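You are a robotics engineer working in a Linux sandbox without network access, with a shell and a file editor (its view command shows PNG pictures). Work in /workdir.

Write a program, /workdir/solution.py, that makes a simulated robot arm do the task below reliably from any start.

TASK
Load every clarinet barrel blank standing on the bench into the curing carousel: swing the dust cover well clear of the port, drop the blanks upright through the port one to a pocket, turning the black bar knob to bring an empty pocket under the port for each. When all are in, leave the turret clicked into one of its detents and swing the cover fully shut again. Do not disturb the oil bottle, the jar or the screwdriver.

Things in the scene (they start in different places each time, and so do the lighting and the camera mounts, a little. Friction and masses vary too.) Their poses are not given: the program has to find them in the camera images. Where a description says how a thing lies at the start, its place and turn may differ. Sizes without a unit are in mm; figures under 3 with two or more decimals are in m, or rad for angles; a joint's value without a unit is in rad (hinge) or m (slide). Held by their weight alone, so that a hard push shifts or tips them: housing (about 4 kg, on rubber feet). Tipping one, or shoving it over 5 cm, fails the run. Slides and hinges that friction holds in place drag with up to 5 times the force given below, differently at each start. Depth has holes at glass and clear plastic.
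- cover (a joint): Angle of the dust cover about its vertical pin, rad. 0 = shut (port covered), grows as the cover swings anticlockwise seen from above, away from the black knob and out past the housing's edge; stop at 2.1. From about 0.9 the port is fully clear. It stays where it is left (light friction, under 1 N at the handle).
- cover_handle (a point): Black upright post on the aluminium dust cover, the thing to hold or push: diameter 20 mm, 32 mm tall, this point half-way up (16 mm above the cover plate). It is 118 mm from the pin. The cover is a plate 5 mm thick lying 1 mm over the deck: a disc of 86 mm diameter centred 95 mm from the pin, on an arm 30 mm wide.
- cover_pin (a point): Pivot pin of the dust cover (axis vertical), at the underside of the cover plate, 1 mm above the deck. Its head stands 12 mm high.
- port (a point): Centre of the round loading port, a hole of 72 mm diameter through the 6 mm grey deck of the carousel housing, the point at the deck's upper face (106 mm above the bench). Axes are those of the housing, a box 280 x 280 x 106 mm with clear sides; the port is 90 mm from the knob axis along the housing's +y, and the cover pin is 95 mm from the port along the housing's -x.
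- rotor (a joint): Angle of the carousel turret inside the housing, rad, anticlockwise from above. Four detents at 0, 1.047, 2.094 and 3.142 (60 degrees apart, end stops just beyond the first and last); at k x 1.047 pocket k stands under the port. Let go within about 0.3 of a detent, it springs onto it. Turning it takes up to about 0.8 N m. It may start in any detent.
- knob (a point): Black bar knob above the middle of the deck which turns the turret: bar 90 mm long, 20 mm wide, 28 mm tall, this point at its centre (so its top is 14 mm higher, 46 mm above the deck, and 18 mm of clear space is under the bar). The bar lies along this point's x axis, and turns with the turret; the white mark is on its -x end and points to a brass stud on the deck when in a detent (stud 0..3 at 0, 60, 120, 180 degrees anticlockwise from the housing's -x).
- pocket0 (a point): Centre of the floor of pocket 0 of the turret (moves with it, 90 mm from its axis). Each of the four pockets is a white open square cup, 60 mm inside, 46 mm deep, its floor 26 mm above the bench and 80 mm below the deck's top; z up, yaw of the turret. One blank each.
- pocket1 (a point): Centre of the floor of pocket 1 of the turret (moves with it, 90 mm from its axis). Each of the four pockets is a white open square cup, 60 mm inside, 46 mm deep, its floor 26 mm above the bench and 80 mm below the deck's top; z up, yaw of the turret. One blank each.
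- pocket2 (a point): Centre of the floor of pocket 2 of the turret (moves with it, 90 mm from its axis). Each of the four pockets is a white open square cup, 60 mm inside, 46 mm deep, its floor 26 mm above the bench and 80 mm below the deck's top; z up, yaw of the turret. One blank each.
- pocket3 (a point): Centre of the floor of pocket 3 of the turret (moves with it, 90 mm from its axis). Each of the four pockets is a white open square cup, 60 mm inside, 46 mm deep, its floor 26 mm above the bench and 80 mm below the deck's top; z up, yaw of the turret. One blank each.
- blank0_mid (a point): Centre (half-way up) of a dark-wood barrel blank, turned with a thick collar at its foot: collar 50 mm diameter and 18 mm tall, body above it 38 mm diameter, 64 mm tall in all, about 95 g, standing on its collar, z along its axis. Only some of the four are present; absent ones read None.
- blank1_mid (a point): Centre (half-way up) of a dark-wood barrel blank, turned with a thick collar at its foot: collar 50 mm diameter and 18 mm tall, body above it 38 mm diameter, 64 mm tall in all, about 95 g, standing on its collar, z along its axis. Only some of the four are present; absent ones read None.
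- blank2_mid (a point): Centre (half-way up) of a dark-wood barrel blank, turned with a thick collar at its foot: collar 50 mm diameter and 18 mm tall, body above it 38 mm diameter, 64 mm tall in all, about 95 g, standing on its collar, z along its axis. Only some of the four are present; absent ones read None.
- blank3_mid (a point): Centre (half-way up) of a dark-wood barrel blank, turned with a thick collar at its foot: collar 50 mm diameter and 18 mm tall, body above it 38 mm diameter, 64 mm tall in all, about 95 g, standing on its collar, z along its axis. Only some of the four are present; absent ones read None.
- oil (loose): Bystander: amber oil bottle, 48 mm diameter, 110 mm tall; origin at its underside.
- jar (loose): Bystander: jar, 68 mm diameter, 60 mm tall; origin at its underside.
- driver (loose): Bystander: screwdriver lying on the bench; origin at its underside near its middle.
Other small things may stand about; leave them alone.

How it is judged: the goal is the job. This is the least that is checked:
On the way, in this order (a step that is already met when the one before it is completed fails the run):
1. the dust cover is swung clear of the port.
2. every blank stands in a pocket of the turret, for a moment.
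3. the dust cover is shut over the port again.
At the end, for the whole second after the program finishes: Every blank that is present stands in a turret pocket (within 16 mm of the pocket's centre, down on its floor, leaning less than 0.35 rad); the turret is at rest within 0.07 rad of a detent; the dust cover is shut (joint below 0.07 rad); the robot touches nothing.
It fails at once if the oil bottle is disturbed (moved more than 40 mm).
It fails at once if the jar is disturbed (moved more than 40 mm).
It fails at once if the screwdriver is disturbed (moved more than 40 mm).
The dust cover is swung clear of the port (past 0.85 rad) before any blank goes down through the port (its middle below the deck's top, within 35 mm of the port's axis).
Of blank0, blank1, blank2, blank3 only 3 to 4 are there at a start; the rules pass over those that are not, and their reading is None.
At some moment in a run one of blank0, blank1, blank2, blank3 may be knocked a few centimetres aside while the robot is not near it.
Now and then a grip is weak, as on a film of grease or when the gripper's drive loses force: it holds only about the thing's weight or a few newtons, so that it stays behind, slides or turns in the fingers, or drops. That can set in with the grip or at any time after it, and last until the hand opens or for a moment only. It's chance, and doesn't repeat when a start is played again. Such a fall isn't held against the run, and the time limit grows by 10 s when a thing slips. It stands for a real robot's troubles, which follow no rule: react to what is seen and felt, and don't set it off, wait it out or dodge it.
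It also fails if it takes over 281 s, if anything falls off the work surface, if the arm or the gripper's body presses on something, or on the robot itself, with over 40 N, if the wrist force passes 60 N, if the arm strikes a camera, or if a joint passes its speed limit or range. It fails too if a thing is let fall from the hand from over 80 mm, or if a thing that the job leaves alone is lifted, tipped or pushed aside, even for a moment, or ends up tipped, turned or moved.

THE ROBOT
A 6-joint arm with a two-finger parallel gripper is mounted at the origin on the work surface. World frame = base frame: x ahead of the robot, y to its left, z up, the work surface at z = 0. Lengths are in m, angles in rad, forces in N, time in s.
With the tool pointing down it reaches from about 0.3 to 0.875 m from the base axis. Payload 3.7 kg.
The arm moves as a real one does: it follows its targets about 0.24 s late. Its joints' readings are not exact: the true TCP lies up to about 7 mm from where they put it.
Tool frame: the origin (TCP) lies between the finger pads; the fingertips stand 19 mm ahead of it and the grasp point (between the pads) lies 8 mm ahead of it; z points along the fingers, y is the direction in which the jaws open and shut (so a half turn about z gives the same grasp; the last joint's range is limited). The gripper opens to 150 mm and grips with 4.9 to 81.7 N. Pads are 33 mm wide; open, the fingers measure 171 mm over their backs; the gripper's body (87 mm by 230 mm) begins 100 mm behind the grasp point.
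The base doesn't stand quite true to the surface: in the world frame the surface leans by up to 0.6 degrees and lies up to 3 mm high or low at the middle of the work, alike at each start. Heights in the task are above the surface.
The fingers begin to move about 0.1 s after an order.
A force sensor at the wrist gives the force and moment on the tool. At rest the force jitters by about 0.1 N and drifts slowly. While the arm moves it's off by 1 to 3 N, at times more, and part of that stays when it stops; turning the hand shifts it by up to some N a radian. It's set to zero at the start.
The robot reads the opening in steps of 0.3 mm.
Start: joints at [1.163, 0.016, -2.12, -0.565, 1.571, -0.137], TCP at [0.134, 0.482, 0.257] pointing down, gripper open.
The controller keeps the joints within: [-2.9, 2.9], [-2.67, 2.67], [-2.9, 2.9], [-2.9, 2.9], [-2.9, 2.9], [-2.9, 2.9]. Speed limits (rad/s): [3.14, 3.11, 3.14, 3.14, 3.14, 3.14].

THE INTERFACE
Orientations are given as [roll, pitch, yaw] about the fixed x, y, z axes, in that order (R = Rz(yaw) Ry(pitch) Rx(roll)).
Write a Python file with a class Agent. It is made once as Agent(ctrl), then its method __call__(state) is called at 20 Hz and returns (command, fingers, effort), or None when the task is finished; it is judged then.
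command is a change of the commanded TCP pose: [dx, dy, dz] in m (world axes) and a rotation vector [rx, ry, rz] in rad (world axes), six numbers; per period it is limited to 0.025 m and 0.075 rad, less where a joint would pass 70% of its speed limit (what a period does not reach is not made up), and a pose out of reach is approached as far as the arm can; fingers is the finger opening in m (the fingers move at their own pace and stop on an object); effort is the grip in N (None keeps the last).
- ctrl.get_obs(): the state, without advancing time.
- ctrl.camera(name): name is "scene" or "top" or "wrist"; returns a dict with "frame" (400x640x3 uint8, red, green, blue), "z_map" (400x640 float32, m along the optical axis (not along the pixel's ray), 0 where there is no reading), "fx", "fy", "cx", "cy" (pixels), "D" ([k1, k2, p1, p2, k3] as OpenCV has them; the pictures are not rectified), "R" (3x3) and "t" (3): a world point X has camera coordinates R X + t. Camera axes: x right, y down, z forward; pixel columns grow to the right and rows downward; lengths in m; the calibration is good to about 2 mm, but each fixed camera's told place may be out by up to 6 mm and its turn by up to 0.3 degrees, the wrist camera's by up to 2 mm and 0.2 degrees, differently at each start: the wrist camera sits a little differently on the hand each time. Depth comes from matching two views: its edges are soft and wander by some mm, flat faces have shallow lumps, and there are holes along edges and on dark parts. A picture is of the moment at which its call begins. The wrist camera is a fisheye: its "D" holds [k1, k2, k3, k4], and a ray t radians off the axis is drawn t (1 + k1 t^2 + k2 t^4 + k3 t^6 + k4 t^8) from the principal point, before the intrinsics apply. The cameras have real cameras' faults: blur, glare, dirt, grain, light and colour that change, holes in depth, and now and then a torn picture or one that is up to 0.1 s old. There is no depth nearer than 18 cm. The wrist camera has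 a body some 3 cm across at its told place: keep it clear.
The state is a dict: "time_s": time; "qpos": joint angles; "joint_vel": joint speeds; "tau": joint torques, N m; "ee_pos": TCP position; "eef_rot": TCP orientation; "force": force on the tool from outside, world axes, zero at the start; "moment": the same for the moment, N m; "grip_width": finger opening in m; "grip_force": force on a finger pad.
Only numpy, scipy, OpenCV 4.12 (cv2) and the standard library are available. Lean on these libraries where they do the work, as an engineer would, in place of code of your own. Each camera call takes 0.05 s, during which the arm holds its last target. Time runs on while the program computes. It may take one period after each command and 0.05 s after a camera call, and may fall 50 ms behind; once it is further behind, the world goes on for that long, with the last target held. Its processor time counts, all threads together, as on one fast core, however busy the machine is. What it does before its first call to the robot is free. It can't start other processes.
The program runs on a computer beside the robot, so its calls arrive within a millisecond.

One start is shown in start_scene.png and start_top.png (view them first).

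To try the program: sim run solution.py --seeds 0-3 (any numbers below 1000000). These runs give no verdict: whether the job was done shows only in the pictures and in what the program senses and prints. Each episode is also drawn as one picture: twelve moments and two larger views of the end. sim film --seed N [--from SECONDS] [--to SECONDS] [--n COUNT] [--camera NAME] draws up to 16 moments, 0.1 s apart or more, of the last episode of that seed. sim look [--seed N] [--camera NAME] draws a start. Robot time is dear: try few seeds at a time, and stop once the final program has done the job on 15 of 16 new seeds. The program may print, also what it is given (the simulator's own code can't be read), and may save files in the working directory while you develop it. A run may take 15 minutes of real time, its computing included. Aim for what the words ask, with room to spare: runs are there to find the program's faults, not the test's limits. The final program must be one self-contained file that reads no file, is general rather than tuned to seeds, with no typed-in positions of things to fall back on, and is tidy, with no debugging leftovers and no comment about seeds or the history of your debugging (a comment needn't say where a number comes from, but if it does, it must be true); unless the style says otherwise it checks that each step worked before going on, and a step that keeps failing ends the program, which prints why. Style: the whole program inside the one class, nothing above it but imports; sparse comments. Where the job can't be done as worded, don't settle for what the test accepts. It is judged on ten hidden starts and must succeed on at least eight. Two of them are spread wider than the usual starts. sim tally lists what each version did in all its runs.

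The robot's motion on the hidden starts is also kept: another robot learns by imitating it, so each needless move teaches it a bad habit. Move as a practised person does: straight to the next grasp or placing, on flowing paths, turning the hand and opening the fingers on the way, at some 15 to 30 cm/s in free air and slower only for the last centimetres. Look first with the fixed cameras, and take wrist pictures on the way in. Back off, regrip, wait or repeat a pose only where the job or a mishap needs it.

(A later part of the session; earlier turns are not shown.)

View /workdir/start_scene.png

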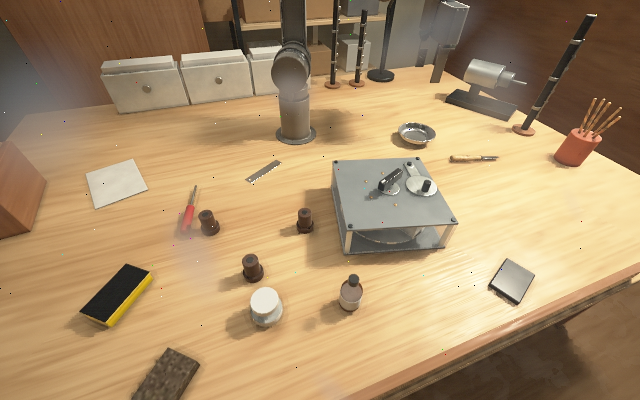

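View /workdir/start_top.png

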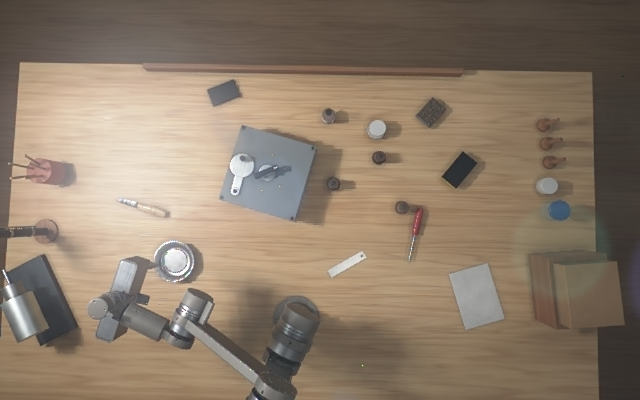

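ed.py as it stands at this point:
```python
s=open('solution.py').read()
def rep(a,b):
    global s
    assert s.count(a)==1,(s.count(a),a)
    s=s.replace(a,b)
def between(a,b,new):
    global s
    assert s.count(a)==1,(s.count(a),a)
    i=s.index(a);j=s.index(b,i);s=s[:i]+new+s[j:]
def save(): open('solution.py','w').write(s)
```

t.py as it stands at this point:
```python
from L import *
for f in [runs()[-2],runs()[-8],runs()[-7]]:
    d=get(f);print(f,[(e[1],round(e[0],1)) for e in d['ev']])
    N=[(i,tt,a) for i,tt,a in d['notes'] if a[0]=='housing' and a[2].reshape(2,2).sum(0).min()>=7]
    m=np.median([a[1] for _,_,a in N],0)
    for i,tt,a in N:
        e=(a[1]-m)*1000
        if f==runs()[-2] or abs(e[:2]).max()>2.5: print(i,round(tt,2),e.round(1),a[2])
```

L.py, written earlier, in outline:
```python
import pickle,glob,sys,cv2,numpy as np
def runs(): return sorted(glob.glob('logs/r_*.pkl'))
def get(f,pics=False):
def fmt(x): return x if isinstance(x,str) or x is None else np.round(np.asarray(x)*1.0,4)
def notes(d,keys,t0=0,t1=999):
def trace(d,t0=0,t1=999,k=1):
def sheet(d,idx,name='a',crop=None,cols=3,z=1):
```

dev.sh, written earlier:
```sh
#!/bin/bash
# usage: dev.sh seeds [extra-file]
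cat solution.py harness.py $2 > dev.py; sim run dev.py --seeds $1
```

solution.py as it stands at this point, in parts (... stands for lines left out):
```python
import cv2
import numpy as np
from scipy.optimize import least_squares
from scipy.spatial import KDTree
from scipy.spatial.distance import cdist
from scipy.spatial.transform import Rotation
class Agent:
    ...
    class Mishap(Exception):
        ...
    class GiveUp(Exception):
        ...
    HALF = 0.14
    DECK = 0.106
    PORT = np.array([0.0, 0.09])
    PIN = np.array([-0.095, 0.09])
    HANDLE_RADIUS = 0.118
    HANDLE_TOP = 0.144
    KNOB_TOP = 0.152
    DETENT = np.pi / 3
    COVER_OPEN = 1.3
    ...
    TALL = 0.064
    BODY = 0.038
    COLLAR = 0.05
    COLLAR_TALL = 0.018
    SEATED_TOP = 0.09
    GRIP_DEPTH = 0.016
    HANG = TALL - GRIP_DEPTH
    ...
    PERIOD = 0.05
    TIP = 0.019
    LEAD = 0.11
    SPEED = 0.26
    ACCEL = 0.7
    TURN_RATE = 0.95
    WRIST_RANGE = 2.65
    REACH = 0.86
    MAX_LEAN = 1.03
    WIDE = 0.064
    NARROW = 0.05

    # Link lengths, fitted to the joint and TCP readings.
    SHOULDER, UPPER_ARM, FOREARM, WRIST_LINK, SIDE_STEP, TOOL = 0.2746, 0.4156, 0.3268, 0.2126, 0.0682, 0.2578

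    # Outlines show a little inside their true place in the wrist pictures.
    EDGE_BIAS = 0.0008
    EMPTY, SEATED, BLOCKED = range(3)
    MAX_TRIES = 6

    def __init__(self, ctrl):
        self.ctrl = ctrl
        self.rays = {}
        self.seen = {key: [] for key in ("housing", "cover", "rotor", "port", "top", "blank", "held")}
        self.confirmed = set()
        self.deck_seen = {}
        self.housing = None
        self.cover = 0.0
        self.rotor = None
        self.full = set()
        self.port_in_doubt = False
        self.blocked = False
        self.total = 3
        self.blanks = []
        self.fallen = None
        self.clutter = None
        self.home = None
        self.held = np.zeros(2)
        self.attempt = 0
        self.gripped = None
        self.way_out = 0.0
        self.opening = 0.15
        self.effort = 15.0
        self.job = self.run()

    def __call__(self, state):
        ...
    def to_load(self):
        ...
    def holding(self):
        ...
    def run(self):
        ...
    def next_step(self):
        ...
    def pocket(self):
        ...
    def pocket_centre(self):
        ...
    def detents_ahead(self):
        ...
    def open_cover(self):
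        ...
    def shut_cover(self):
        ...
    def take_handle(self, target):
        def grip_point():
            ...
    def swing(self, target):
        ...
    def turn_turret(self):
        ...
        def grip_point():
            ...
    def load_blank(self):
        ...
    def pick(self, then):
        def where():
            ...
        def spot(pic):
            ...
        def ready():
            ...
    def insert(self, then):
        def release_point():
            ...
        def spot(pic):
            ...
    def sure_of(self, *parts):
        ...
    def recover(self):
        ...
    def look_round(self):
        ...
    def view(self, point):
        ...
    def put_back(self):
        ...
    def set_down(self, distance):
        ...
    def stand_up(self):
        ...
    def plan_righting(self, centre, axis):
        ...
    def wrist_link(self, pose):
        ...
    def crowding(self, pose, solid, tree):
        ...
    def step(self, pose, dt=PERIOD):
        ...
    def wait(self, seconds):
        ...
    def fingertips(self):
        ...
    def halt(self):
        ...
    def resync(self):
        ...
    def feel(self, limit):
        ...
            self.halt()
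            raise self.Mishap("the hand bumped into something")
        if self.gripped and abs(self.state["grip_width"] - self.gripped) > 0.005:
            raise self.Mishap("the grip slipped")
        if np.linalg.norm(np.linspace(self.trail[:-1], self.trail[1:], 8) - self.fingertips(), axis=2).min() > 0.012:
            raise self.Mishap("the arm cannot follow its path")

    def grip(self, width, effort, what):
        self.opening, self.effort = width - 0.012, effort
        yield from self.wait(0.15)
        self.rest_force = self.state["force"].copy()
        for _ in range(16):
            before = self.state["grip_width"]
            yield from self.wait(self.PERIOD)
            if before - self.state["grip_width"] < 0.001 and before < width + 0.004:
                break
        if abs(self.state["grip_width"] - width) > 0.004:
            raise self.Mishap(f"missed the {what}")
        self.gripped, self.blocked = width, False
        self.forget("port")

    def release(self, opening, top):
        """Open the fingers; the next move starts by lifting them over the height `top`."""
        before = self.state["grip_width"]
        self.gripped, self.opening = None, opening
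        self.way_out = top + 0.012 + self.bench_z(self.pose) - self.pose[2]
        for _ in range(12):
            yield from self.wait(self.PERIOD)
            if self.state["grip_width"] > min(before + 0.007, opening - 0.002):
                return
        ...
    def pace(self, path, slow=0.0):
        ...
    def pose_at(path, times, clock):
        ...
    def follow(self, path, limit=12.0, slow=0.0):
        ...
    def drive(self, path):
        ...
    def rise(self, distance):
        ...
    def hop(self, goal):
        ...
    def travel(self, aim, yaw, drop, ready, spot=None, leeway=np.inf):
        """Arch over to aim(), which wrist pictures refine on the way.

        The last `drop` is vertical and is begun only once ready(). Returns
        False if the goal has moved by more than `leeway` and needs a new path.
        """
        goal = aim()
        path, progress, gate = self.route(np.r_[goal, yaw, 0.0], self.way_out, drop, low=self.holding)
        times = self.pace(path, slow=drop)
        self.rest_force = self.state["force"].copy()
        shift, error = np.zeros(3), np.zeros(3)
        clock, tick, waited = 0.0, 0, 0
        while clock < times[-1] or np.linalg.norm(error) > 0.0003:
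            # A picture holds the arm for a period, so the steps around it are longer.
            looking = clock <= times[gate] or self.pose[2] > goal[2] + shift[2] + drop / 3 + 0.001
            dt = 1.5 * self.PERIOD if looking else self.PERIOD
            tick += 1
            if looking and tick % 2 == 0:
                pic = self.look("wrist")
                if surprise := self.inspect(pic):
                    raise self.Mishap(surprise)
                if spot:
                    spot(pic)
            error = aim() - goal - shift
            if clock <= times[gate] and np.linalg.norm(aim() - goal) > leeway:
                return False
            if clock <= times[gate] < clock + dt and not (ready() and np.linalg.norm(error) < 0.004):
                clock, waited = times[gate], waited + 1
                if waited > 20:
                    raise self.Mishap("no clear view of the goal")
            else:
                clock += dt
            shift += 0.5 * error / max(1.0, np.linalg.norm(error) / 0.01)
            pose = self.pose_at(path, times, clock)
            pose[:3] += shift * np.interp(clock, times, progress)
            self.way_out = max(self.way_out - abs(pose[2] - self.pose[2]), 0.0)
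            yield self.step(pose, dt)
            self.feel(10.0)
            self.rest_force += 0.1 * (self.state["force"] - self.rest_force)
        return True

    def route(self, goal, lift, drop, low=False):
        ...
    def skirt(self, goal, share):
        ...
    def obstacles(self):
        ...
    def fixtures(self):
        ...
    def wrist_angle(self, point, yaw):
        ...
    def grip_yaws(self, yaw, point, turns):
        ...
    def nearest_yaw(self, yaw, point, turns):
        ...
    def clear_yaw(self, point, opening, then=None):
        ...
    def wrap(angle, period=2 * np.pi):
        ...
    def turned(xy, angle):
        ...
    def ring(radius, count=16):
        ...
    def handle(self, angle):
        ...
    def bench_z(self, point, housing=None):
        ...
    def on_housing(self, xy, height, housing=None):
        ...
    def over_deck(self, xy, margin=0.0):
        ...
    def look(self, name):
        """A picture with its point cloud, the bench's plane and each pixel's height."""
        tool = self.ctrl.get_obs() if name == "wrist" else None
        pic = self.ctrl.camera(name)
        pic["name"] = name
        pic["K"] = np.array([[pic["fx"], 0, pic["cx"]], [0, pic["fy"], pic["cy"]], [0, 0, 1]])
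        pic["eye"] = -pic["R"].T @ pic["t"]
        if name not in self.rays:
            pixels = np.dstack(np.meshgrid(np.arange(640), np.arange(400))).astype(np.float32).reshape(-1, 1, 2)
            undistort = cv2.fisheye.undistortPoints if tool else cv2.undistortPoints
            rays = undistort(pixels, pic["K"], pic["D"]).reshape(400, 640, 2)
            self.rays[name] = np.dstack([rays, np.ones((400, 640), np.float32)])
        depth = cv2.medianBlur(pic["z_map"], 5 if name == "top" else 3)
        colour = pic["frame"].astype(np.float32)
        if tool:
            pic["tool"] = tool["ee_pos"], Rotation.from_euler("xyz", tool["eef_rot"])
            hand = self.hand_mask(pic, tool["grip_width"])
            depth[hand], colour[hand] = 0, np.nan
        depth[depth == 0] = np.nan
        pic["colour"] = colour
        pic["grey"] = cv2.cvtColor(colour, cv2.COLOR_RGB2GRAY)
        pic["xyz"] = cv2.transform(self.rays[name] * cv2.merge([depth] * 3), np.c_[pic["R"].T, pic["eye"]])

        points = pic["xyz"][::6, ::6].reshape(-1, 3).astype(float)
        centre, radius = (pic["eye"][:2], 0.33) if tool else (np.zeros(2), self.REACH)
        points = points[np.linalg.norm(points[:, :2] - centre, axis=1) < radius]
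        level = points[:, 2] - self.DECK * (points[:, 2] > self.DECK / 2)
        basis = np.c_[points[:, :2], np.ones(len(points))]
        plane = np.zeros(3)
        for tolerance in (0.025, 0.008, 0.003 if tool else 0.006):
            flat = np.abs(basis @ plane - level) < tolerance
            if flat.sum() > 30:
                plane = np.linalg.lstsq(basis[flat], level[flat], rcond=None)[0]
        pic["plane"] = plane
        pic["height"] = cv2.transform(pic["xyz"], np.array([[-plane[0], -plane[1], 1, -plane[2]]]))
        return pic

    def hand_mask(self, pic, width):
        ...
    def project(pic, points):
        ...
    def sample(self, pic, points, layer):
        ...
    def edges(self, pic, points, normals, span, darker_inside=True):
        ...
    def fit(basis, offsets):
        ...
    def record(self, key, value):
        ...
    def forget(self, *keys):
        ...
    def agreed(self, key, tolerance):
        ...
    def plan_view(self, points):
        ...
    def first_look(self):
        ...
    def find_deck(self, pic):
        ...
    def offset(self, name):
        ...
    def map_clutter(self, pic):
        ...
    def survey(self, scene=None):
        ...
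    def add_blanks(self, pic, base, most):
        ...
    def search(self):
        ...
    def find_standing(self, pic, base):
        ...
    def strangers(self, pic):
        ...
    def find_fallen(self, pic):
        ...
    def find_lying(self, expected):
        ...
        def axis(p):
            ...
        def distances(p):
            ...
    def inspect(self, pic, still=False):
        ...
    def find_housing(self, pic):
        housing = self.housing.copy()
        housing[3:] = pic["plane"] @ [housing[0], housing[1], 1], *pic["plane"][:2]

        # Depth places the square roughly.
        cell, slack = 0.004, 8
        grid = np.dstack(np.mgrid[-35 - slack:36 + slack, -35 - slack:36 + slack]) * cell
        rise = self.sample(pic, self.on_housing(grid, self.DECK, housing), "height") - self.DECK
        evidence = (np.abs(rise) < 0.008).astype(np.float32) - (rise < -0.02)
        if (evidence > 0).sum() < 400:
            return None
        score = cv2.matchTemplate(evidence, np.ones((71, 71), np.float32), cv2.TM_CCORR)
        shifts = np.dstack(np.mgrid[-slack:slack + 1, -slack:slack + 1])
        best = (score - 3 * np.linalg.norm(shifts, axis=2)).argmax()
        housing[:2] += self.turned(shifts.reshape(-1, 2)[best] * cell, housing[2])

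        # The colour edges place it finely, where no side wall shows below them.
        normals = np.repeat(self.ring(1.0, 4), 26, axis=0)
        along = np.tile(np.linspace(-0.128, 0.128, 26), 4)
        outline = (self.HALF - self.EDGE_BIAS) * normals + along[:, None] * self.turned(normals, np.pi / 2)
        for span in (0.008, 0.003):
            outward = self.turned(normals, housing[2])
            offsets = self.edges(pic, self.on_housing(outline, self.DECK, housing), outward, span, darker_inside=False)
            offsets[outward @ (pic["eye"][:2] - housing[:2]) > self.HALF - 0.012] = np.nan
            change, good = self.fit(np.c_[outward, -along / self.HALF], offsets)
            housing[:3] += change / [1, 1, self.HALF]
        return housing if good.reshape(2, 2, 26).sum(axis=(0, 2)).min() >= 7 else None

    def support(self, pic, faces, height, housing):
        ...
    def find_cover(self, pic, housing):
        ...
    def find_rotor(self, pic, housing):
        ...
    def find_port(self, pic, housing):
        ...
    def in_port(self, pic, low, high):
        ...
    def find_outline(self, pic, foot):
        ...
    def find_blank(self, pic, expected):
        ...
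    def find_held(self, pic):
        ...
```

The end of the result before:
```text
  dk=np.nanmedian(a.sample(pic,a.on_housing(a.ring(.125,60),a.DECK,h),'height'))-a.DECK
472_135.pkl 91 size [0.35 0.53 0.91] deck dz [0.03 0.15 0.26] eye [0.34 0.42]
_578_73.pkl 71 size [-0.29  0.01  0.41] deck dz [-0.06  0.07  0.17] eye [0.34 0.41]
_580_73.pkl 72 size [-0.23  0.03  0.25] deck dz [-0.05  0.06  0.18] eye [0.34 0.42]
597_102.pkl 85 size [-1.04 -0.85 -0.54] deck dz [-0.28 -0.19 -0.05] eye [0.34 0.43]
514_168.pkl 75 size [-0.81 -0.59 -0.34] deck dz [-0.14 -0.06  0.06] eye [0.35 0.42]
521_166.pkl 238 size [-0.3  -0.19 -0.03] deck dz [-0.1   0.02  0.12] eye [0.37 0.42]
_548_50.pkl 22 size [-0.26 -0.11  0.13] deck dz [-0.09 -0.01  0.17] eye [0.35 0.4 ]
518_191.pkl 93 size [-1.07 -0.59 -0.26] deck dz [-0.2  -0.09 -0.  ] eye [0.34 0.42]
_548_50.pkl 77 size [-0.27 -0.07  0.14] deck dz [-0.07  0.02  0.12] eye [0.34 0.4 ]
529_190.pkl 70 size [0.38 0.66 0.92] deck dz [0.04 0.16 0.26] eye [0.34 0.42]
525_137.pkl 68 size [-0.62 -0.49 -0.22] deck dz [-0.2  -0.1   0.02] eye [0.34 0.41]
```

```bash
cd /workdir && cp solution.py v13.txt && cat > t.py <<'E'
from ed import *
rep("        self.deck_seen = {}\n","        self.deck_seen = {}\n        self.depth_scales = [1.0]\n")
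rep("    # Outlines show a little inside their true place in the wrist pictures.","    # A blank's outline shows a little inside its true place in the wrist pictures.")
rep('''            hand = self.hand_mask(pic, tool["grip_width"])
''','''            pic["depth_scale"] = np.median(self.depth_scales)
            depth *= pic["depth_scale"]
            hand = self.hand_mask(pic, tool["grip_width"])
''')
rep("outline = (self.HALF - self.EDGE_BIAS) * normals","outline = self.HALF * normals")
rep('''        return housing if good.reshape(2, 2, 26).sum(axis=(0, 2)).min() >= 7 else None
''','''        if good.reshape(2, 2, 26).sum(axis=(0, 2)).min() < 7:
            return None

        # The known distance between opposite edges calibrates the depth.
        for pair in offsets.reshape(2, 2, 26).swapaxes(0, 1):
            if np.isfinite(pair).sum(axis=1).min() >= 12:
                self.depth_scales.append(pic["depth_scale"] / (1 + np.nanmedian(pair, axis=1).mean() / self.HALF))
        return housing
''')
save()
E
python t.py; cat > sz2.py <<'E'
from L import *
import importlib.machinery as M
from solution import Agent as New
Old=M.SourceFileLoader('o','v13.txt').load_module().Agent
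class C:
    def get_obs(s): return s.st
    def camera(s,n): return dict(s.p)
for f in runs()[-11:]:
    d=get(f,True);L=d['log'];out=''
    for K in(Old,New):
      c=C();a=K(c);A=[];b=[];Z=[];first=None
      for i,(n,c.st,c.p) in enumerate(d['pics'][:-3]):
        l=[l for l in L if l['npic']>i]
        if n!='wrist' or not l: continue
        pic=a.look('wrist');a.housing=l[0]['housing']
        if np.linalg.norm(pic['eye'][:2]-a.housing[:2])>.3: continue
        h=a.find_housing(pic)
        if K is New and first is None and len(a.depth_scales)>2: first=c.st['time_s']
        if h is None or np.linalg.norm(c.st['ee_pos'][:2]-h[:2])>.18: continue
        y=c.st['eef_rot'][2];cc,s=np.cos(y),np.sin(y);A+=[[1,0,cc,-s],[0,1,s,cc]];b+=list(h[:2]);Z.append(h[3])
      A=np.array(A);b=np.array(b);x=np.linalg.lstsq(A,b,rcond=None)[0];r=(A@x-b)*1000
      out+=' | n %d rms %.2f max %.1f mount %s z %.1f'%(len(b)//2,r.std(),abs(r).max(),(x[2:]*1000).round(1),np.median(Z)*1000)
    print(f[-11:],out,'scale',np.percentile(a.depth_scales,[10,50,90]),len(a.depth_scales),first)
E
python sz2.py 2>&1 | grep -v Warn
```

```text
472_135.pkl  | n 96 rms 1.06 max 3.1 mount [0.8 0.5] z -0.8 | n 98 rms 0.48 max 1.9 mount [-0.2  0. ] z 0.3 scale [0.9948 0.9965 0.9982] 104 6.5
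_578_73.pkl  | n 62 rms 0.76 max 1.8 mount [ 1.2 -0.9] z -0.1 | n 61 rms 0.51 max 1.8 mount [ 0.2 -0.9] z -0.1 scale [0.998  1.0001 1.0031] 62 2.0
_580_73.pkl  | n 76 rms 0.62 max 2.2 mount [0.5 0.2] z -0.9 | n 75 rms 0.46 max 1.5 mount [-0.3  0.3] z -0.9 scale [0.9981 0.9999 1.0018] 58 2.1
597_102.pkl  | n 84 rms 0.66 max 2.2 mount [ 0.7 -0.2] z -1.2 | n 84 rms 0.63 max 3.0 mount [ 0.4 -0.3] z -2.9 scale [1.0008 1.0056 1.0077] 86 1.95
514_168.pkl  | n 67 rms 0.76 max 2.3 mount [ 2.2 -0.5] z -1.2 | n 67 rms 0.71 max 2.1 mount [ 1.7 -0.5] z -2.4 scale [0.9983 1.0037 1.0056] 73 2.25
521_166.pkl  | n 249 rms 0.42 max 1.5 mount [-0.4 -0.2] z -0.6 | n 249 rms 0.32 max 1.8 mount [-0.8  0.1] z -0.9 scale [1.     1.0016 1.0028] 277 9.2
_548_50.pkl  | n 30 rms 0.45 max 1.1 mount [-0.3  0.6] z -2.1 | n 30 rms 0.35 max 0.9 mount [-0.6  0.8] z -2.1 scale [0.9987 1.0004 1.003 ] 27 1.95
518_191.pkl  | n 96 rms 0.69 max 2.2 mount [ 0.6 -0.8] z 0.2 | n 96 rms 0.64 max 1.8 mount [ 0.3 -0.8] z -0.9 scale [1.0011 1.0039 1.0071] 101 9.55
_548_50.pkl  | n 94 rms 0.81 max 2.4 mount [-0.6  1.3] z -1.7 | n 93 rms 0.70 max 2.2 mount [-1.4  1.3] z -1.9 scale [0.9983 1.0004 1.0033] 81 1.95
529_190.pkl  | n 69 rms 1.35 max 4.2 mount [ 0.5 -0.5] z -2.0 | n 69 rms 0.60 max 1.6 mount [-0.7 -0.3] z -0.7 scale [0.9908 0.9956 0.998 ] 69 6.25
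525_137.pkl  | n 76 rms 0.63 max 2.2 mount [ 1.1 -0.2] z -1.7 | n 75 rms 0.51 max 2.0 mount [ 0.7 -0.1] z -2.5 scale [1.0003 1.0032 1.0048] 55 8.5
```

```bash
cd /workdir && cat > t.py <<'E'
from ed import *
between("    def grip(self, width, effort, what):","        if abs(self.state[\"grip_width\"] - width) > 0.004:\n            raise self.Mishap(f\"missed",'''    def grip(self, width, effort, what):
        """Close gently, centre the hand if one finger meets a fixed thing first, then squeeze."""
        self.opening, self.effort = width - 0.012, min(effort, 8.0)
        yield from self.wait(0.15)
        self.rest_force = self.state["force"].copy()
        jaws = self.turned([0, 1], self.pose[3])
        for _ in range(16):
            before = self.state["grip_width"]
            yield from self.wait(self.PERIOD)
            if before - self.state["grip_width"] > 0.001:
                continue
            gap, push = self.state["grip_width"] - width, (self.state["force"] - self.rest_force)[:2] @ jaws
            if 0.0005 < gap < 0.012 and abs(push) > 4.0:
                yield self.step(self.pose + np.r_[np.sign(push) * gap / 2 * jaws, 0, 0, 0])
                yield from self.wait(0.15)
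            elif gap < 0.004:
                break
''')
rep("        self.gripped, self.blocked = width, False\n","        self.gripped, self.effort, self.blocked = width, effort, False\n")
rep("shift, error = np.zeros(3), np.zeros(3)","shift, error, trim = np.zeros(3), np.zeros(3), np.zeros(2)")
rep('''            self.way_out = max(self.way_out - abs(''','''            if self.holding and clock > times[gate] + 0.25:
                # A pocket leaves only 5 mm a side, so the arm's remaining error is steered out.
                trim += 0.25 * np.clip(pose[:2] - self.fingertips()[:2], -0.002, 0.002)
                pose[:2] += trim
            self.way_out = max(self.way_out - abs(''')
save()
E
python t.py && ./dev.sh 101-102 && cat > t.py <<'E'
from L import *
for f,n in zip(runs()[-2:],'ab'):
    d=get(f);print(f);L=d['log']
    plot(d,n)
    for k in range(1,len(L)):
        if L[k]['op']<.01 and L[k-1]['op']>.01: t=L[k]['st']['time_s'];print();trace(d,t+.25,t+.85)
        if len(L[k]['full'])>len(L[k-1]['full']):
            print('ins',[( (l['st']['ee_pos'][:2]-l['housing'][:2]-(L[k]['st']['ee_pos'][:2]-L[k]['housing'][:2]))*1000).round(1).tolist() for l in L[k-12:k+1]], (L[k]['st']['ee_pos'][:2]-L[k]['pose'][:2])*1000)
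E
python t.py
```

```text
seed 101: ran (43.07 s, 0.22 s of it while the program computed)
  peaks (forces smoothed over 0.04 s; joint_speed as a share of its limit): {'wrist_N': 24.84, 'joint_speed': 0.31}
  printed:
    Done: 3 blanks loaded, turret in a detent, cover shut.
    /workdir/logs/r_226235_529_190.pkl open@0.0 turn@4.8 load@7.9 turn@13.9 load@17.4 turn@25.2 load@28.6 shut@35.8 end@41.4
seed 102: ran (45.12 s, 0.17 s of it while the program computed)
  peaks (forces smoothed over 0.04 s; joint_speed as a share of its limit): {'wrist_N': 16.69, 'joint_speed': 0.45}
  printed:
    21.4 s, load_blank: the grip slipped
    Done: 3 blanks loaded, turret in a detent, cover shut.
    /workdir/logs/r_226278_525_137.pkl open@0.0 turn@5.2 load@8.1 turn@14.7 load@18.1 load@22.2 turn@27.0 load@30.5 shut@37.9 end@43.5
seed 101 drawn, picture: /workdir/pics/film_36_101.png
seed 102 drawn, picture: /workdir/pics/film_36_102.png
2 run
logs/r_226235_529_190.pkl

2.85 [0.5   0.295 0.119 0.484 0.   ] [0.5 0.5 0.9] [ 0.9 -0.1  0.2] -0.01 w 30.7/8 f 0
2.90 [0.5   0.295 0.119 0.484 0.   ] [0.5 0.5 1. ] [ 1.  -0.2  0.1] -0.0 w 22.1/8 f 0
2.95 [0.5   0.295 0.119 0.484 0.   ] [0.5 0.6 1. ] [ 1.5  0.2 -0.7] -0.02 w 19.7/8 f 8
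3.00 [0.499 0.296 0.119 0.493 0.   ] [ 1.  -0.3  1. ] [ 1.7  0.3 -0.5] -0.03 w 19.7/8 f 8
3.05 [0.499 0.297 0.119 0.502 0.   ] [ 1.6 -1.1  1. ] [ 1.9  0.4 -0.4] -0.02 w 19.7/8 f 8
3.10 [0.498 0.298 0.119 0.519 0.   ] [ 2.8 -2.8  0.9] [ 2.8  0.  -0.7] -0.03 w 19.7/8 f 8
3.15 [0.496 0.301 0.119 0.545 0.   ] [ 4.3 -4.9  0.9] [ 2.8  0.3 -0.9] -0.06 w 19.7/8 f 8
3.20 [0.493 0.304 0.119 0.579 0.   ] [ 6.3 -7.2  0.9] [ 2.  -0.6  1.2] -0.07 w 19.7/8 f 8
3.25 [0.49  0.308 0.119 0.62  0.   ] [ 8.5 -9.6  0.8] [ 1.2 -1.6  3.1] -0.09 w 19.7/8 f 8
3.30 [0.487 0.312 0.119 0.667 0.   ] [ 10.9 -11.6   0.7] [ 0.1 -2.6  5.7] -0.11 w 19.7/8 f 8
3.35 [0.483 0.316 0.119 0.715 0.   ] [ 12.9 -12.8   0.6] [-0.3 -3.3  7.1] -0.12 w 19.7/8 f 8
3.40 [0.478 0.319 0.12  0.762 0.   ] [ 14.3 -13.1   0.6] [-0.3 -2.6  5.2] -0.11 w 19.7/8 f 8
3.45 [0.474 0.323 0.12  0.81  0.   ] [ 15.4 -12.8   0.5] [ 1.9 -1.6  4.3] -0.11 w 19.7/8 f 8

7.00 [0.527 0.195 0.128 1.752 0.   ] [0.5 0.5 0.9] [-0.6 -0.3  0.1] 0.02 w 30.7/8 f 0
7.05 [0.527 0.195 0.128 1.752 0.   ] [0.5 0.5 0.9] [-0.4 -0.1  0. ] 0.02 w 22.1/8 f 0
7.10 [0.527 0.195 0.128 1.752 0.   ] [0.  0.5 0.7] [-16.8  -4.5  16.5] -0.05 w 20.6/8 f 8
7.15 [0.527 0.195 0.128 1.747 0.   ] [-0.1  0.5  0.5] [-16.2  -5.   17.2] -0.05 w 20.3/8 f 8
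7.20 [0.527 0.195 0.128 1.735 0.   ] [-0.   0.5  0.3] [-15.9  -5.   17. ] -0.11 w 19.7/8 f 60
7.25 [0.527 0.195 0.128 1.713 0.   ] [0.1 0.5 0.2] [-15.2  -4.9  16.4] -0.02 w 19.7/8 f 60
7.30 [0.527 0.195 0.128 1.682 0.   ] [0.1 0.5 0.1] [-13.5  -4.3  13.5] 0.06 w 19.7/8 f 60
7.35 [0.527 0.195 0.128 1.643 0.   ] [0.2 0.5 0.1] [-11.3  -3.4  10.1] 0.09 w 19.7/8 f 60
7.40 [0.527 0.195 0.128 1.604 0.   ] [0.2 0.5 0. ] [-9.1 -3.2  7.6] 0.13 w 19.7/8 f 60
7.45 [0.527 0.195 0.128 1.575 0.   ] [0.2 0.5 0. ] [-6.9 -2.5  5.2] 0.19 w 19.7/8 f 60
7.50 [0.527 0.195 0.129 1.554 0.   ] [0.2 0.5 0. ] [-5.1 -2.5  4.1] 0.21 w 19.7/8 f 60
7.55 [0.527 0.195 0.129 1.542 0.   ] [0.1 0.5 0. ] [-4.8 -2.   4.4] 0.23 w 19.7/8 f 60
7.60 [0.527 0.195 0.129 1.538 0.   ] [ 0.1  0.5 -0. ] [-4.3 -1.5  4.5] 0.23 w 19.7/8 f 60
ins [[0.5, -0.1], [2.0, 1.8], [1.4, 1.5], [0.4, 1.0], [-0.2, 0.6], [-0.5, 0.3], [-0.7, 0.1], [-0.7, -0.1], [-0.5, -0.1], [-0.2, -0.1], [-0.1, -0.0], [-0.1, -0.0], [0.0, 0.0]] [0.0481 0.137 ]

15.60 [0.527 0.195 0.129 1.543 0.   ] [0.4 0.7 1. ] [-0.5 -0.1  0.2] 0.02 w 30.7/8 f 0
15.65 [0.527 0.195 0.129 1.543 0.   ] [0.5 0.7 1. ] [-0.6 -0.2  0.2] 0.02 w 22.1/8 f 0
15.70 [0.527 0.195 0.129 1.543 0.   ] [-0.   0.8  0.8] [-17.1  -1.6  16.3] -0.03 w 20.6/8 f 8
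15.75 [0.527 0.195 0.129 1.554 0.   ] [-0.1  0.8  0.5] [-16.8  -1.6  17.5] -0.03 w 20.3/8 f 8
15.80 [0.527 0.195 0.13  1.564 0.   ] [0.  0.8 0.4] [-16.   -1.7  16.5] -0.09 w 19.7/8 f 60
15.85 [0.527 0.195 0.13  1.583 0.   ] [0.1 0.8 0.3] [-15.3  -1.7  16. ] -0.22 w 19.7/8 f 60
15.90 [0.527 0.195 0.13  1.613 0.   ] [0.2 0.8 0.2] [-13.3  -1.   12.8] -0.27 w 19.7/8 f 60
15.95 [0.527 0.195 0.13  1.652 0.   ] [0.2 0.8 0.2] [-9.9 -0.8  9.7] -0.29 w 19.7/8 f 60
16.00 [0.527 0.195 0.13  1.699 0.   ] [0.3 0.8 0.1] [-7.6 -0.1  6.2] -0.34 w 19.7/8 f 60
16.05 [0.527 0.195 0.13  1.746 0.   ] [0.3 0.8 0.1] [-6.1  0.5  4.1] -0.4 w 19.7/8 f 60
16.10 [0.527 0.195 0.13  1.794 0.   ] [0.2 0.8 0.1] [-4.   0.5  2.9] -0.46 w 19.7/8 f 60
16.15 [0.527 0.195 0.13  1.841 0.   ] [0.2 0.8 0.1] [-3.2  1.2  2.6] -0.51 w 19.7/8 f 60
16.20 [0.527 0.195 0.13  1.889 0.   ] [0.3 0.8 0.2] [-2.3  1.2  2.2] -0.58 w 19.7/8 f 60
ins [[2.8, -1.0], [0.6, -1.6], [0.3, -2.1], [0.6, -1.9], [0.6, -1.8], [0.7, -1.6], [0.8, -1.2], [0.9, -0.8], [1.0, -0.4], [0.9, -0.0], [0.6, 0.1], [0.3, 0.1], [0.0, 0.0]] [0.3085 0.4399]

26.85 [ 0.526  0.196  0.129 -0.563  0.   ] [0.4 0.6 0.8] [ 1.3 -1.2 -0.1] 0.03 w 30.7/8 f 0
26.90 [ 0.526  0.196  0.129 -0.563  0.   ] [0.4 0.6 0.8] [ 1.1 -1.   0.1] 0.03 w 22.1/8 f 0
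26.95 [ 0.526  0.196  0.129 -0.563  0.   ] [0.3 0.3 0.7] [-4.3 -3.6  8.1] 0.05 w 20.0/8 f 8
27.00 [ 0.526  0.196  0.129 -0.552  0.   ] [0.3 0.3 0.7] [-4.  -3.4  8.6] 0.04 w 20.0/8 f 8
27.05 [ 0.526  0.196  0.129 -0.541  0.   ] [0.4 0.3 0.6] [-5.7 -4.2 10.4] 0.07 w 19.7/8 f 60
27.10 [ 0.526  0.196  0.129 -0.523  0.   ] [0.4 0.3 0.5] [-5.7 -4.1 11.1] -0.11 w 19.7/8 f 60
27.15 [ 0.526  0.196  0.129 -0.493  0.   ] [0.5 0.3 0.5] [-6.  -4.   9.3] -0.26 w 19.7/8 f 60
27.20 [ 0.526  0.196  0.129 -0.454  0.   ] [0.5 0.3 0.4] [-4.8 -3.5  7.6] -0.29 w 19.7/8 f 60
27.25 [ 0.526  0.196  0.129 -0.407  0.   ] [0.5 0.3 0.4] [-2.5 -3.7  5.8] -0.34 w 19.7/8 f 60
27.30 [ 0.526  0.196  0.129 -0.36   0.   ] [0.5 0.3 0.4] [-2.1 -4.1  4.4] -0.39 w 19.7/8 f 60
27.35 [ 0.526  0.196  0.129 -0.312  0.   ] [0.4 0.3 0.4] [-1.5 -4.2  4.6] -0.46 w 19.7/8 f 60
27.40 [ 0.526  0.196  0.129 -0.265  0.   ] [0.4 0.3 0.4] [-0.6 -4.3  4.1] -0.52 w 19.7/8 f 60
27.45 [ 0.526  0.196  0.129 -0.217  0.   ] [0.4 0.3 0.3] [ 0.1 -4.   4.6] -0.59 w 19.7/8 f 60
ins [[1.4, 0.6], [1.5, 4.1], [0.8, 3.8], [0.0, 3.4], [-0.2, 3.2], [-0.2, 2.9], [-0.1, 2.5], [-0.2, 2.0], [-0.2, 1.4], [-0.2, 0.9], [-0.1, 0.5], [-0.0, 0.2], [0.0, 0.0]] [-0.1649  0.8862]

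37.60 [0.375 0.346 0.122 1.79  0.   ] [0.5 0.6 0.9] [-0.7 -0.1 -0.1] 0.03 w 30.7/8 f 0
37.65 [0.375 0.346 0.122 1.79  0.   ] [0.5 0.6 1. ] [-0.6 -0.4 -0.1] 0.03 w 22.1/8 f 0
37.70 [0.375 0.346 0.122 1.79  0.   ] [0.5 0.6 1. ] [-0.2  0.1 -0.1] 0.07 w 19.7/8 f 8
37.75 [0.376 0.346 0.122 1.781 0.   ] [-0.5  0.4  1. ] [-0.2  0.1 -0.1] 0.06 w 19.7/8 f 8
37.80 [0.377 0.346 0.122 1.772 0.   ] [-1.6  0.2  1. ] [-0.2  0.2  0. ] 0.06 w 19.7/8 f 8
37.85 [0.379 0.347 0.122 1.755 0.   ] [-3.5 -0.2  1. ] [-0.4  0.4  0.1] 0.07 w 19.7/8 f 8
37.90 [0.382 0.347 0.122 1.729 0.   ] [-6.3 -0.7  1. ] [-1.7 -0.1  1.9] 0.12 w 19.7/8 f 8
37.95 [0.386 0.348 0.122 1.695 0.   ] [-9.4 -1.   1.1] [-1.8  0.   0.5] 0.13 w 19.7/8 f 8
38.00 [0.39  0.348 0.122 1.654 0.   ] [-12.7  -1.2   1.1] [-1.8  0.8  1.4] 0.15 w 19.7/8 f 8
38.05 [0.396 0.349 0.122 1.607 0.   ] [-15.7  -1.1   1.1] [-1.5  0.5  0.1] 0.16 w 19.7/8 f 8
38.10 [0.402 0.349 0.122 1.56  0.   ] [-17.9  -0.6   1.1] [-0.1 -0.3  0.6] 0.15 w 19.7/8 f 8
38.15 [0.407 0.349 0.122 1.512 0.   ] [-19.1   0.2   1.2] [-1.2 -0.3  1.4] 0.16 w 19.7/8 f 8
38.20 [0.413 0.348 0.122 1.465 0.   ] [-19.6   1.1   1.2] [-0.2 -0.9  1. ] 0.14 w 19.7/8 f 8
logs/r_226278_525_137.pkl

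3.05 [0.539 0.242 0.12  0.074 0.   ] [0.6 0.3 1.1] [-0.2  0.1  0.5] -0.0 w 30.7/8 f 0
3.10 [0.539 0.242 0.12  0.074 0.   ] [0.6 0.4 1.2] [-0.2  0.1  0.2] -0.0 w 22.1/8 f 0
3.15 [0.539 0.242 0.12  0.074 0.   ] [0.6 0.3 1.2] [ 0.7 -0.5  0. ] 0.02 w 19.7/8 f 8
3.20 [0.539 0.243 0.12  0.083 0.   ] [ 0.8 -0.7  1.2] [ 0.9 -0.7 -0. ] 0.02 w 19.7/8 f 8
3.25 [0.539 0.244 0.12  0.092 0.   ] [ 0.9 -1.8  1.2] [ 1.  -0.6 -0.1] 0.02 w 19.7/8 f 8
3.30 [0.539 0.246 0.12  0.109 0.   ] [ 1.1 -3.7  1.2] [ 1.6 -1.7  0.1] -0.01 w 19.7/8 f 8
3.35 [0.538 0.249 0.12  0.135 0.   ] [ 1.5 -6.4  1.1] [ 3.6 -1.1  1.2] -0.03 w 19.7/8 f 8
3.40 [0.538 0.253 0.12  0.168 0.   ] [ 2.1 -9.4  1.2] [ 3.5 -0.4  0.4] -0.05 w 19.7/8 f 8
3.45 [0.537 0.258 0.12  0.21  0.   ] [  3.  -12.5   1.1] [ 1.1 -0.8  0.2] -0.06 w 19.7/8 f 8
3.50 [0.535 0.263 0.12  0.257 0.   ] [  4.1 -15.3   1.1] [ 1.  -0.4  1.6] -0.06 w 19.7/8 f 8
3.55 [0.534 0.269 0.12  0.304 0.   ] [  5.2 -17.2   1.1] [ 1.5 -1.1  0.7] -0.07 w 19.7/8 f 8
3.60 [0.532 0.274 0.12  0.352 0.   ] [  6.3 -18.1   1.1] [ 1.  -1.   2.1] -0.07 w 19.7/8 f 8
3.65 [0.529 0.279 0.12  0.399 0.   ] [  7.2 -18.3   1. ] [-0.5 -0.7  1. ] -0.07 w 19.7/8 f 8

7.30 [0.525 0.148 0.128 1.013 0.   ] [0.5 0.5 1. ] [-0.1 -0.  -0. ] 0.0 w 30.7/8 f 0
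7.35 [0.525 0.148 0.128 1.013 0.   ] [0.5 0.5 1. ] [0.1 0.3 0.2] -0.0 w 22.1/8 f 0
7.40 [0.525 0.148 0.128 1.013 0.   ] [0.2 0.9 0.9] [-8.6 -0.9 12.3] 0.07 w 20.0/8 f 8
7.45 [0.524 0.148 0.128 1.017 0.   ] [0.2 0.9 0.8] [-9.2 -1.3 12.5] 0.05 w 20.0/8 f 8
7.50 [0.524 0.148 0.128 1.03  0.   ] [0.3 0.9 0.7] [-9.4 -2.1 13.9] 0.06 w 19.7/8 f 60
7.55 [0.524 0.148 0.128 1.052 0.   ] [0.4 0.9 0.6] [-9.4 -2.  13.6] -0.0 w 19.7/8 f 60
7.60 [0.524 0.148 0.128 1.082 0.   ] [0.4 0.9 0.5] [-8.  -2.2 10.2] -0.1 w 19.7/8 f 60
7.65 [0.524 0.148 0.128 1.109 0.   ] [0.4 0.9 0.4] [-7.3 -1.1  8.4] -0.14 w 19.7/8 f 60
7.70 [0.524 0.148 0.128 1.127 0.   ] [0.4 0.9 0.4] [-6.2 -0.7  6.1] -0.17 w 19.7/8 f 60
7.75 [0.524 0.148 0.128 1.136 0.   ] [0.4 0.9 0.4] [-5.7  0.3  4.6] -0.18 w 19.7/8 f 60
7.80 [0.524 0.148 0.128 1.138 0.   ] [0.4 0.9 0.4] [-5.1 -0.8  4.5] -0.19 w 19.7/8 f 60
7.85 [0.524 0.148 0.128 1.138 0.   ] [0.4 0.9 0.4] [-4.1  0.3  4.5] -0.19 w 19.7/8 f 60
ins [[3.2, -1.4], [1.0, -1.1], [0.9, -1.2], [0.9, -1.1], [0.6, -1.2], [0.6, -1.2], [0.7, -1.0], [0.7, -0.9], [0.6, -0.7], [0.5, -0.5], [0.4, -0.3], [0.2, -0.1], [0.0, 0.0]] [0.2888 0.0063]

16.30 [ 0.523  0.147  0.127 -2.008  0.   ] [0.4 0.5 0.9] [0.2 0.1 0.1] 0.0 w 30.7/8 f 0
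16.35 [ 0.523  0.147  0.127 -2.008  0.   ] [0.5 0.5 0.9] [0.2 0.  0.1] 0.0 w 22.1/8 f 0
16.40 [ 0.523  0.147  0.127 -2.008  0.   ] [0.2 0.7 0.8] [-7.  -0.9 10.3] -0.07 w 20.0/8 f 8
16.45 [ 0.523  0.147  0.127 -1.997  0.   ] [0.3 0.7 0.7] [-7.3 -1.  10.3] -0.09 w 20.0/8 f 8
16.50 [ 0.523  0.147  0.127 -1.986  0.   ] [0.3 0.7 0.6] [-9.5 -1.3 12.3] -0.15 w 19.7/8 f 60
16.55 [ 0.523  0.147  0.127 -1.967  0.   ] [0.4 0.7 0.5] [-9.6 -1.3 12.2] -0.23 w 19.7/8 f 60
16.60 [ 0.523  0.147  0.127 -1.937  0.   ] [0.4 0.7 0.5] [-8.2 -1.  10.5] -0.21 w 19.7/8 f 60
16.65 [ 0.523  0.147  0.128 -1.898  0.   ] [0.4 0.7 0.4] [-6.1 -0.6  8.2] -0.24 w 19.7/8 f 60
16.70 [ 0.523  0.147  0.128 -1.852  0.   ] [0.4 0.7 0.4] [-4.6 -0.7  5.8] -0.29 w 19.7/8 f 60
16.75 [ 0.523  0.147  0.128 -1.804  0.   ] [0.4 0.7 0.4] [-2.8 -0.5  3.9] -0.34 w 19.7/8 f 60
16.80 [ 0.523  0.147  0.128 -1.757  0.   ] [0.4 0.7 0.4] [-0.8 -1.8  2.8] -0.41 w 19.7/8 f 60
16.85 [ 0.523  0.147  0.128 -1.709  0.   ] [0.4 0.7 0.4] [-0.7 -1.   2.4] -0.46 w 19.7/8 f 60
16.90 [ 0.523  0.147  0.128 -1.662  0.   ] [0.4 0.7 0.4] [-0.4 -0.6  1.6] -0.52 w 19.7/8 f 60
ins [[-2.3, 0.7], [2.5, 1.8], [2.2, 2.0], [1.3, 1.4], [0.9, 1.2], [0.7, 0.9], [0.5, 0.6], [0.2, 0.3], [0.0, 0.1], [-0.0, 0.0], [-0.1, -0.0], [-0.1, -0.0], [0.0, 0.0]] [ 0.0062 -0.4339]

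28.70 [ 0.524  0.147  0.127 -0.957  0.   ] [ 0.6 -0.2  1.1] [0.1 0.1 0. ] -0.0 w 30.7/8 f 0
28.75 [ 0.524  0.147  0.127 -0.957  0.   ] [ 0.6 -0.1  1.1] [ 0.1  0.1 -0.1] -0.01 w 22.1/8 f 0
28.80 [ 0.524  0.147  0.127 -0.957  0.   ] [ 0.4 -0.3  1. ] [-6.7 -2.   9.9] -0.08 w 20.0/8 f 8
28.85 [ 0.524  0.147  0.127 -0.946  0.   ] [ 0.5 -0.3  1. ] [-7.1 -2.3 10.1] -0.08 w 20.0/8 f 8
28.90 [ 0.524  0.147  0.127 -0.936  0.   ] [ 0.5 -0.3  0.9] [-9.9 -2.5 13.6] -0.12 w 19.7/8 f 60
28.95 [ 0.524  0.147  0.128 -0.917  0.   ] [ 0.6 -0.3  0.7] [-9.6 -2.6 13.6] -0.23 w 19.7/8 f 60
29.00 [ 0.524  0.147  0.128 -0.887  0.   ] [ 0.7 -0.3  0.7] [-7.6 -2.2 11.1] -0.21 w 19.7/8 f 60
29.05 [ 0.524  0.147  0.128 -0.848  0.   ] [ 0.7 -0.3  0.6] [-5.4 -1.8  8.4] -0.24 w 19.7/8 f 60
29.10 [ 0.524  0.147  0.128 -0.801  0.   ] [ 0.6 -0.3  0.6] [-2.9 -1.3  5.7] -0.29 w 19.7/8 f 60
29.15 [ 0.524  0.147  0.128 -0.754  0.   ] [ 0.7 -0.3  0.6] [-1.5 -0.2  4.7] -0.34 w 19.7/8 f 60
29.20 [ 0.524  0.147  0.128 -0.706  0.   ] [ 0.7 -0.2  0.6] [ 1.4 -0.3  3. ] -0.4 w 19.7/8 f 60
29.25 [ 0.524  0.147  0.128 -0.659  0.   ] [ 0.7 -0.2  0.6] [ 3.1  0.5 -0.3] -0.45 w 19.7/8 f 60
29.30 [ 0.524  0.147  0.128 -0.611  0.   ] [ 0.7 -0.1  0.6] [ 5.9  2.1 -2.2] -0.52 w 19.7/8 f 60
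ins [[-0.5, 2.6], [1.6, 2.1], [2.8, 1.8], [2.0, 1.5], [1.1, 1.3], [0.6, 1.0], [0.3, 0.9], [0.1, 0.7], [0.1, 0.6], [0.1, 0.4], [0.1, 0.3], [0.0, 0.1], [0.0, 0.0]] [0.0479 0.047 ]

39.70 [0.441 0.346 0.12  1.399 0.   ] [ 0.5 -0.   1. ] [-0.4  0.1  0.1] 0.0 w 30.7/8 f 0
39.75 [0.441 0.346 0.12  1.399 0.   ] [0.5 0.  1. ] [-0.   0.7 -0.5] 0.0 w 22.1/8 f 1
39.80 [0.441 0.346 0.12  1.399 0.   ] [0.6 0.  1.1] [ 0.8  0.9 -1. ] 0.03 w 19.7/8 f 8
39.85 [0.442 0.345 0.12  1.39  0.   ] [-0.5  0.2  1.1] [ 1.1  0.9 -0.7] 0.04 w 19.7/8 f 8
39.90 [0.443 0.345 0.12  1.381 0.   ] [-1.5  0.4  1.1] [ 1.3  1.2 -0.7] 0.04 w 19.7/8 f 8
39.95 [0.445 0.345 0.12  1.364 0.   ] [-3.4  0.8  1.1] [ 1.   1.7 -0.7] 0.04 w 19.7/8 f 8
40.00 [0.448 0.344 0.12  1.338 0.   ] [-6.3  1.4  1.1] [-0.6  1.2  1. ] 0.11 w 19.7/8 f 8
40.05 [0.452 0.343 0.12  1.305 0.   ] [-9.4  2.3  1.1] [-0.6  0.9 -0.5] 0.14 w 19.7/8 f 8
40.10 [0.456 0.342 0.12  1.263 0.   ] [-12.5   3.4   1.1] [-1.3  1.5  0.3] 0.14 w 19.7/8 f 8
40.15 [0.462 0.34  0.12  1.216 0.   ] [-15.2   4.6   1.2] [-1.   1.3  0.4] 0.14 w 19.7/8 f 8
40.20 [0.467 0.338 0.12  1.169 0.   ] [-17.1   5.9   1.2] [-1.7  0.9 -0.4] 0.15 w 19.7/8 f 8
40.25 [0.472 0.336 0.12  1.121 0.   ] [-18.    7.1   1.2] [-1.7 -1.3 -0.2] 0.15 w 19.7/8 f 8
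40.30 [0.477 0.333 0.12  1.074 0.   ] [-18.1   8.2   1.2] [-0.9 -1.3 -0.1] 0.13 w 19.7/8 f 8
```

```bash
cd /workdir && cat > t.py <<'E'
from L import *
d=get(runs()[-2]);L=d['log']
k=[k for k in range(1,len(L)) if len(L[k]['full'])>len(L[k-1]['full'])][-1]
for l in L[k-26:k+2]: print('%.2f'%l['st']['time_s'],((l['pose'][:3]-L[k]['pose'][:3])*1000).round(1),((l['st']['ee_pos']-[0,0,.019]-L[k]['pose'][:3])*1000).round(1),l['housing'][:3],round(l['rotor'],3),round(l['pose'][3],2),l['st']['qpos'].round(2))
E
python t.py
```

```text
33.85 [   9.4 -194.2  107.6] [  14.4 -251.4  100.1] [0.5241 0.1952 0.4938] 3.139 1.27 [-0.09  0.06 -2.18 -0.67  1.57 -1.21]
33.95 [   8.2 -174.9  109.6] [  12.7 -225.7  104.1] [0.5241 0.1952 0.4938] 3.139 1.32 [-0.04  0.05 -2.17 -0.65  1.57 -1.22]
34.00 [   7.6 -155.5  111.2] [  11.9 -213.2  105.9] [0.5256 0.1951 0.4938] 3.14 1.37 [-0.02  0.05 -2.17 -0.65  1.57 -1.23]
34.10 [   6.7 -136.2  112.3] [  10.2 -187.3  109.2] [0.5256 0.1951 0.4938] 3.14 1.42 [ 0.04  0.05 -2.16 -0.64  1.57 -1.25]
34.15 [   5.8 -116.8  113. ] [   9.5 -174.8  111. ] [0.5259 0.1951 0.4938] 3.142 1.47 [ 0.06  0.05 -2.15 -0.63  1.57 -1.25]
34.25 [  4.8 -97.3 112.9] [   8.5 -148.8  113.6] [0.5259 0.1951 0.4938] 3.142 1.52 [ 0.11  0.06 -2.13 -0.62  1.57 -1.27]
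34.30 [  3.7 -77.9 112.1] [   8.  -136.2  114.4] [0.526  0.1951 0.4935] 3.142 1.57 [ 0.14  0.06 -2.12 -0.62  1.57 -1.28]
34.40 [  2.7 -58.6 110.2] [   6.8 -110.1  115.1] [0.526  0.1951 0.4935] 3.142 1.62 [ 0.19  0.07 -2.11 -0.61  1.57 -1.29]
34.45 [  1.8 -38.9 106.6] [  6.1 -97.5 115.1] [0.5262 0.1962 0.4923] 3.142 1.67 [ 0.21  0.08 -2.1  -0.61  1.57 -1.3 ]
34.55 [  0.8 -20.8 100.9] [  4.4 -71.5 113.4] [0.5262 0.1962 0.4923] 3.142 1.71 [ 0.26  0.1  -2.08 -0.61  1.57 -1.32]
34.60 [ 0.2 -7.1 92.6] [  3.5 -58.9 112. ] [0.5263 0.1962 0.4914] 3.142 1.75 [ 0.29  0.12 -2.07 -0.62  1.57 -1.33]
34.70 [-0.1  0.4 82.2] [  2.6 -33.1 107.3] [0.5263 0.1962 0.4914] 3.142 1.77 [ 0.33  0.15 -2.05 -0.63  1.57 -1.35]
34.75 [-0.2  2.1 69.4] [  2.  -21.4 103.4] [0.5263 0.1962 0.4914] 3.142 1.77 [ 0.35  0.16 -2.05 -0.64  1.57 -1.36]
34.85 [-0.2  2.1 56.2] [ 1.5 -3.7 92.5] [0.5263 0.1962 0.4914] 3.142 1.77 [ 0.38  0.2  -2.05 -0.68  1.57 -1.37]
34.90 [-0.2  2.2 44.9] [ 1.2  1.5 85.5] [0.5263 0.1962 0.4914] 3.142 1.77 [ 0.39  0.21 -2.05 -0.7   1.57 -1.37]
35.00 [-0.2  2.2 35.1] [ 1.3  4.9 68.5] [0.5263 0.1962 0.4914] 3.142 1.77 [ 0.4   0.25 -2.07 -0.75  1.57 -1.37]
35.05 [-0.3  1.7 26.7] [ 0.6  4.6 59.1] [0.5263 0.1962 0.4914] 3.142 1.77 [ 0.4   0.26 -2.09 -0.78  1.57 -1.37]
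35.15 [-0.3  1.2 19.5] [-0.1  4.3 43.1] [0.5263 0.1962 0.4914] 3.142 1.77 [ 0.4   0.3  -2.11 -0.83  1.57 -1.37]
35.20 [-0.3  0.7 15.3] [-0.4  4.  36.5] [0.5263 0.1962 0.4914] 3.142 1.77 [ 0.4   0.31 -2.12 -0.86  1.57 -1.37]
35.25 [-0.2  0.3 11.5] [-0.4  3.8 30.8] [0.5263 0.1962 0.4914] 3.142 1.77 [ 0.4   0.32 -2.13 -0.88  1.57 -1.37]
35.30 [-0.2 -0.   8. ] [-0.3  3.4 25.6] [0.5263 0.1962 0.4914] 3.142 1.77 [ 0.4   0.33 -2.13 -0.9   1.57 -1.38]
35.35 [-0.1 -0.2  4.9] [-0.3  2.8 20.6] [0.5263 0.1962 0.4914] 3.142 1.77 [ 0.4   0.34 -2.14 -0.91  1.57 -1.38]
35.40 [-0.1 -0.2  2.5] [-0.4  2.3 16. ] [0.5263 0.1962 0.4914] 3.142 1.77 [ 0.39  0.35 -2.15 -0.93  1.57 -1.38]
35.45 [-0.  -0.2  1.1] [-0.4  1.8 12. ] [0.5263 0.1962 0.4914] 3.142 1.77 [ 0.39  0.36 -2.15 -0.94  1.57 -1.38]
35.50 [0. 0. 0.] [-0.2  1.4  8.5] [0.5263 0.1962 0.4914] 3.142 1.77 [ 0.39  0.37 -2.16 -0.95  1.57 -1.38]
35.55 [0. 0. 0.] [-0.2  1.1  5.4] [0.5263 0.1962 0.4914] 3.142 1.77 [ 0.39  0.38 -2.16 -0.96  1.57 -1.38]
35.60 [0. 0. 0.] [-0.2  0.9  3.1] [0.5263 0.1962 0.4914] 3.142 1.77 [ 0.39  0.38 -2.16 -0.97  1.57 -1.38]
35.65 [0. 0. 0.] [-0.1  0.8  1.6] [0.5263 0.1962 0.4914] 3.142 1.77 [ 0.39  0.39 -2.16 -0.98  1.57 -1.38]
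```

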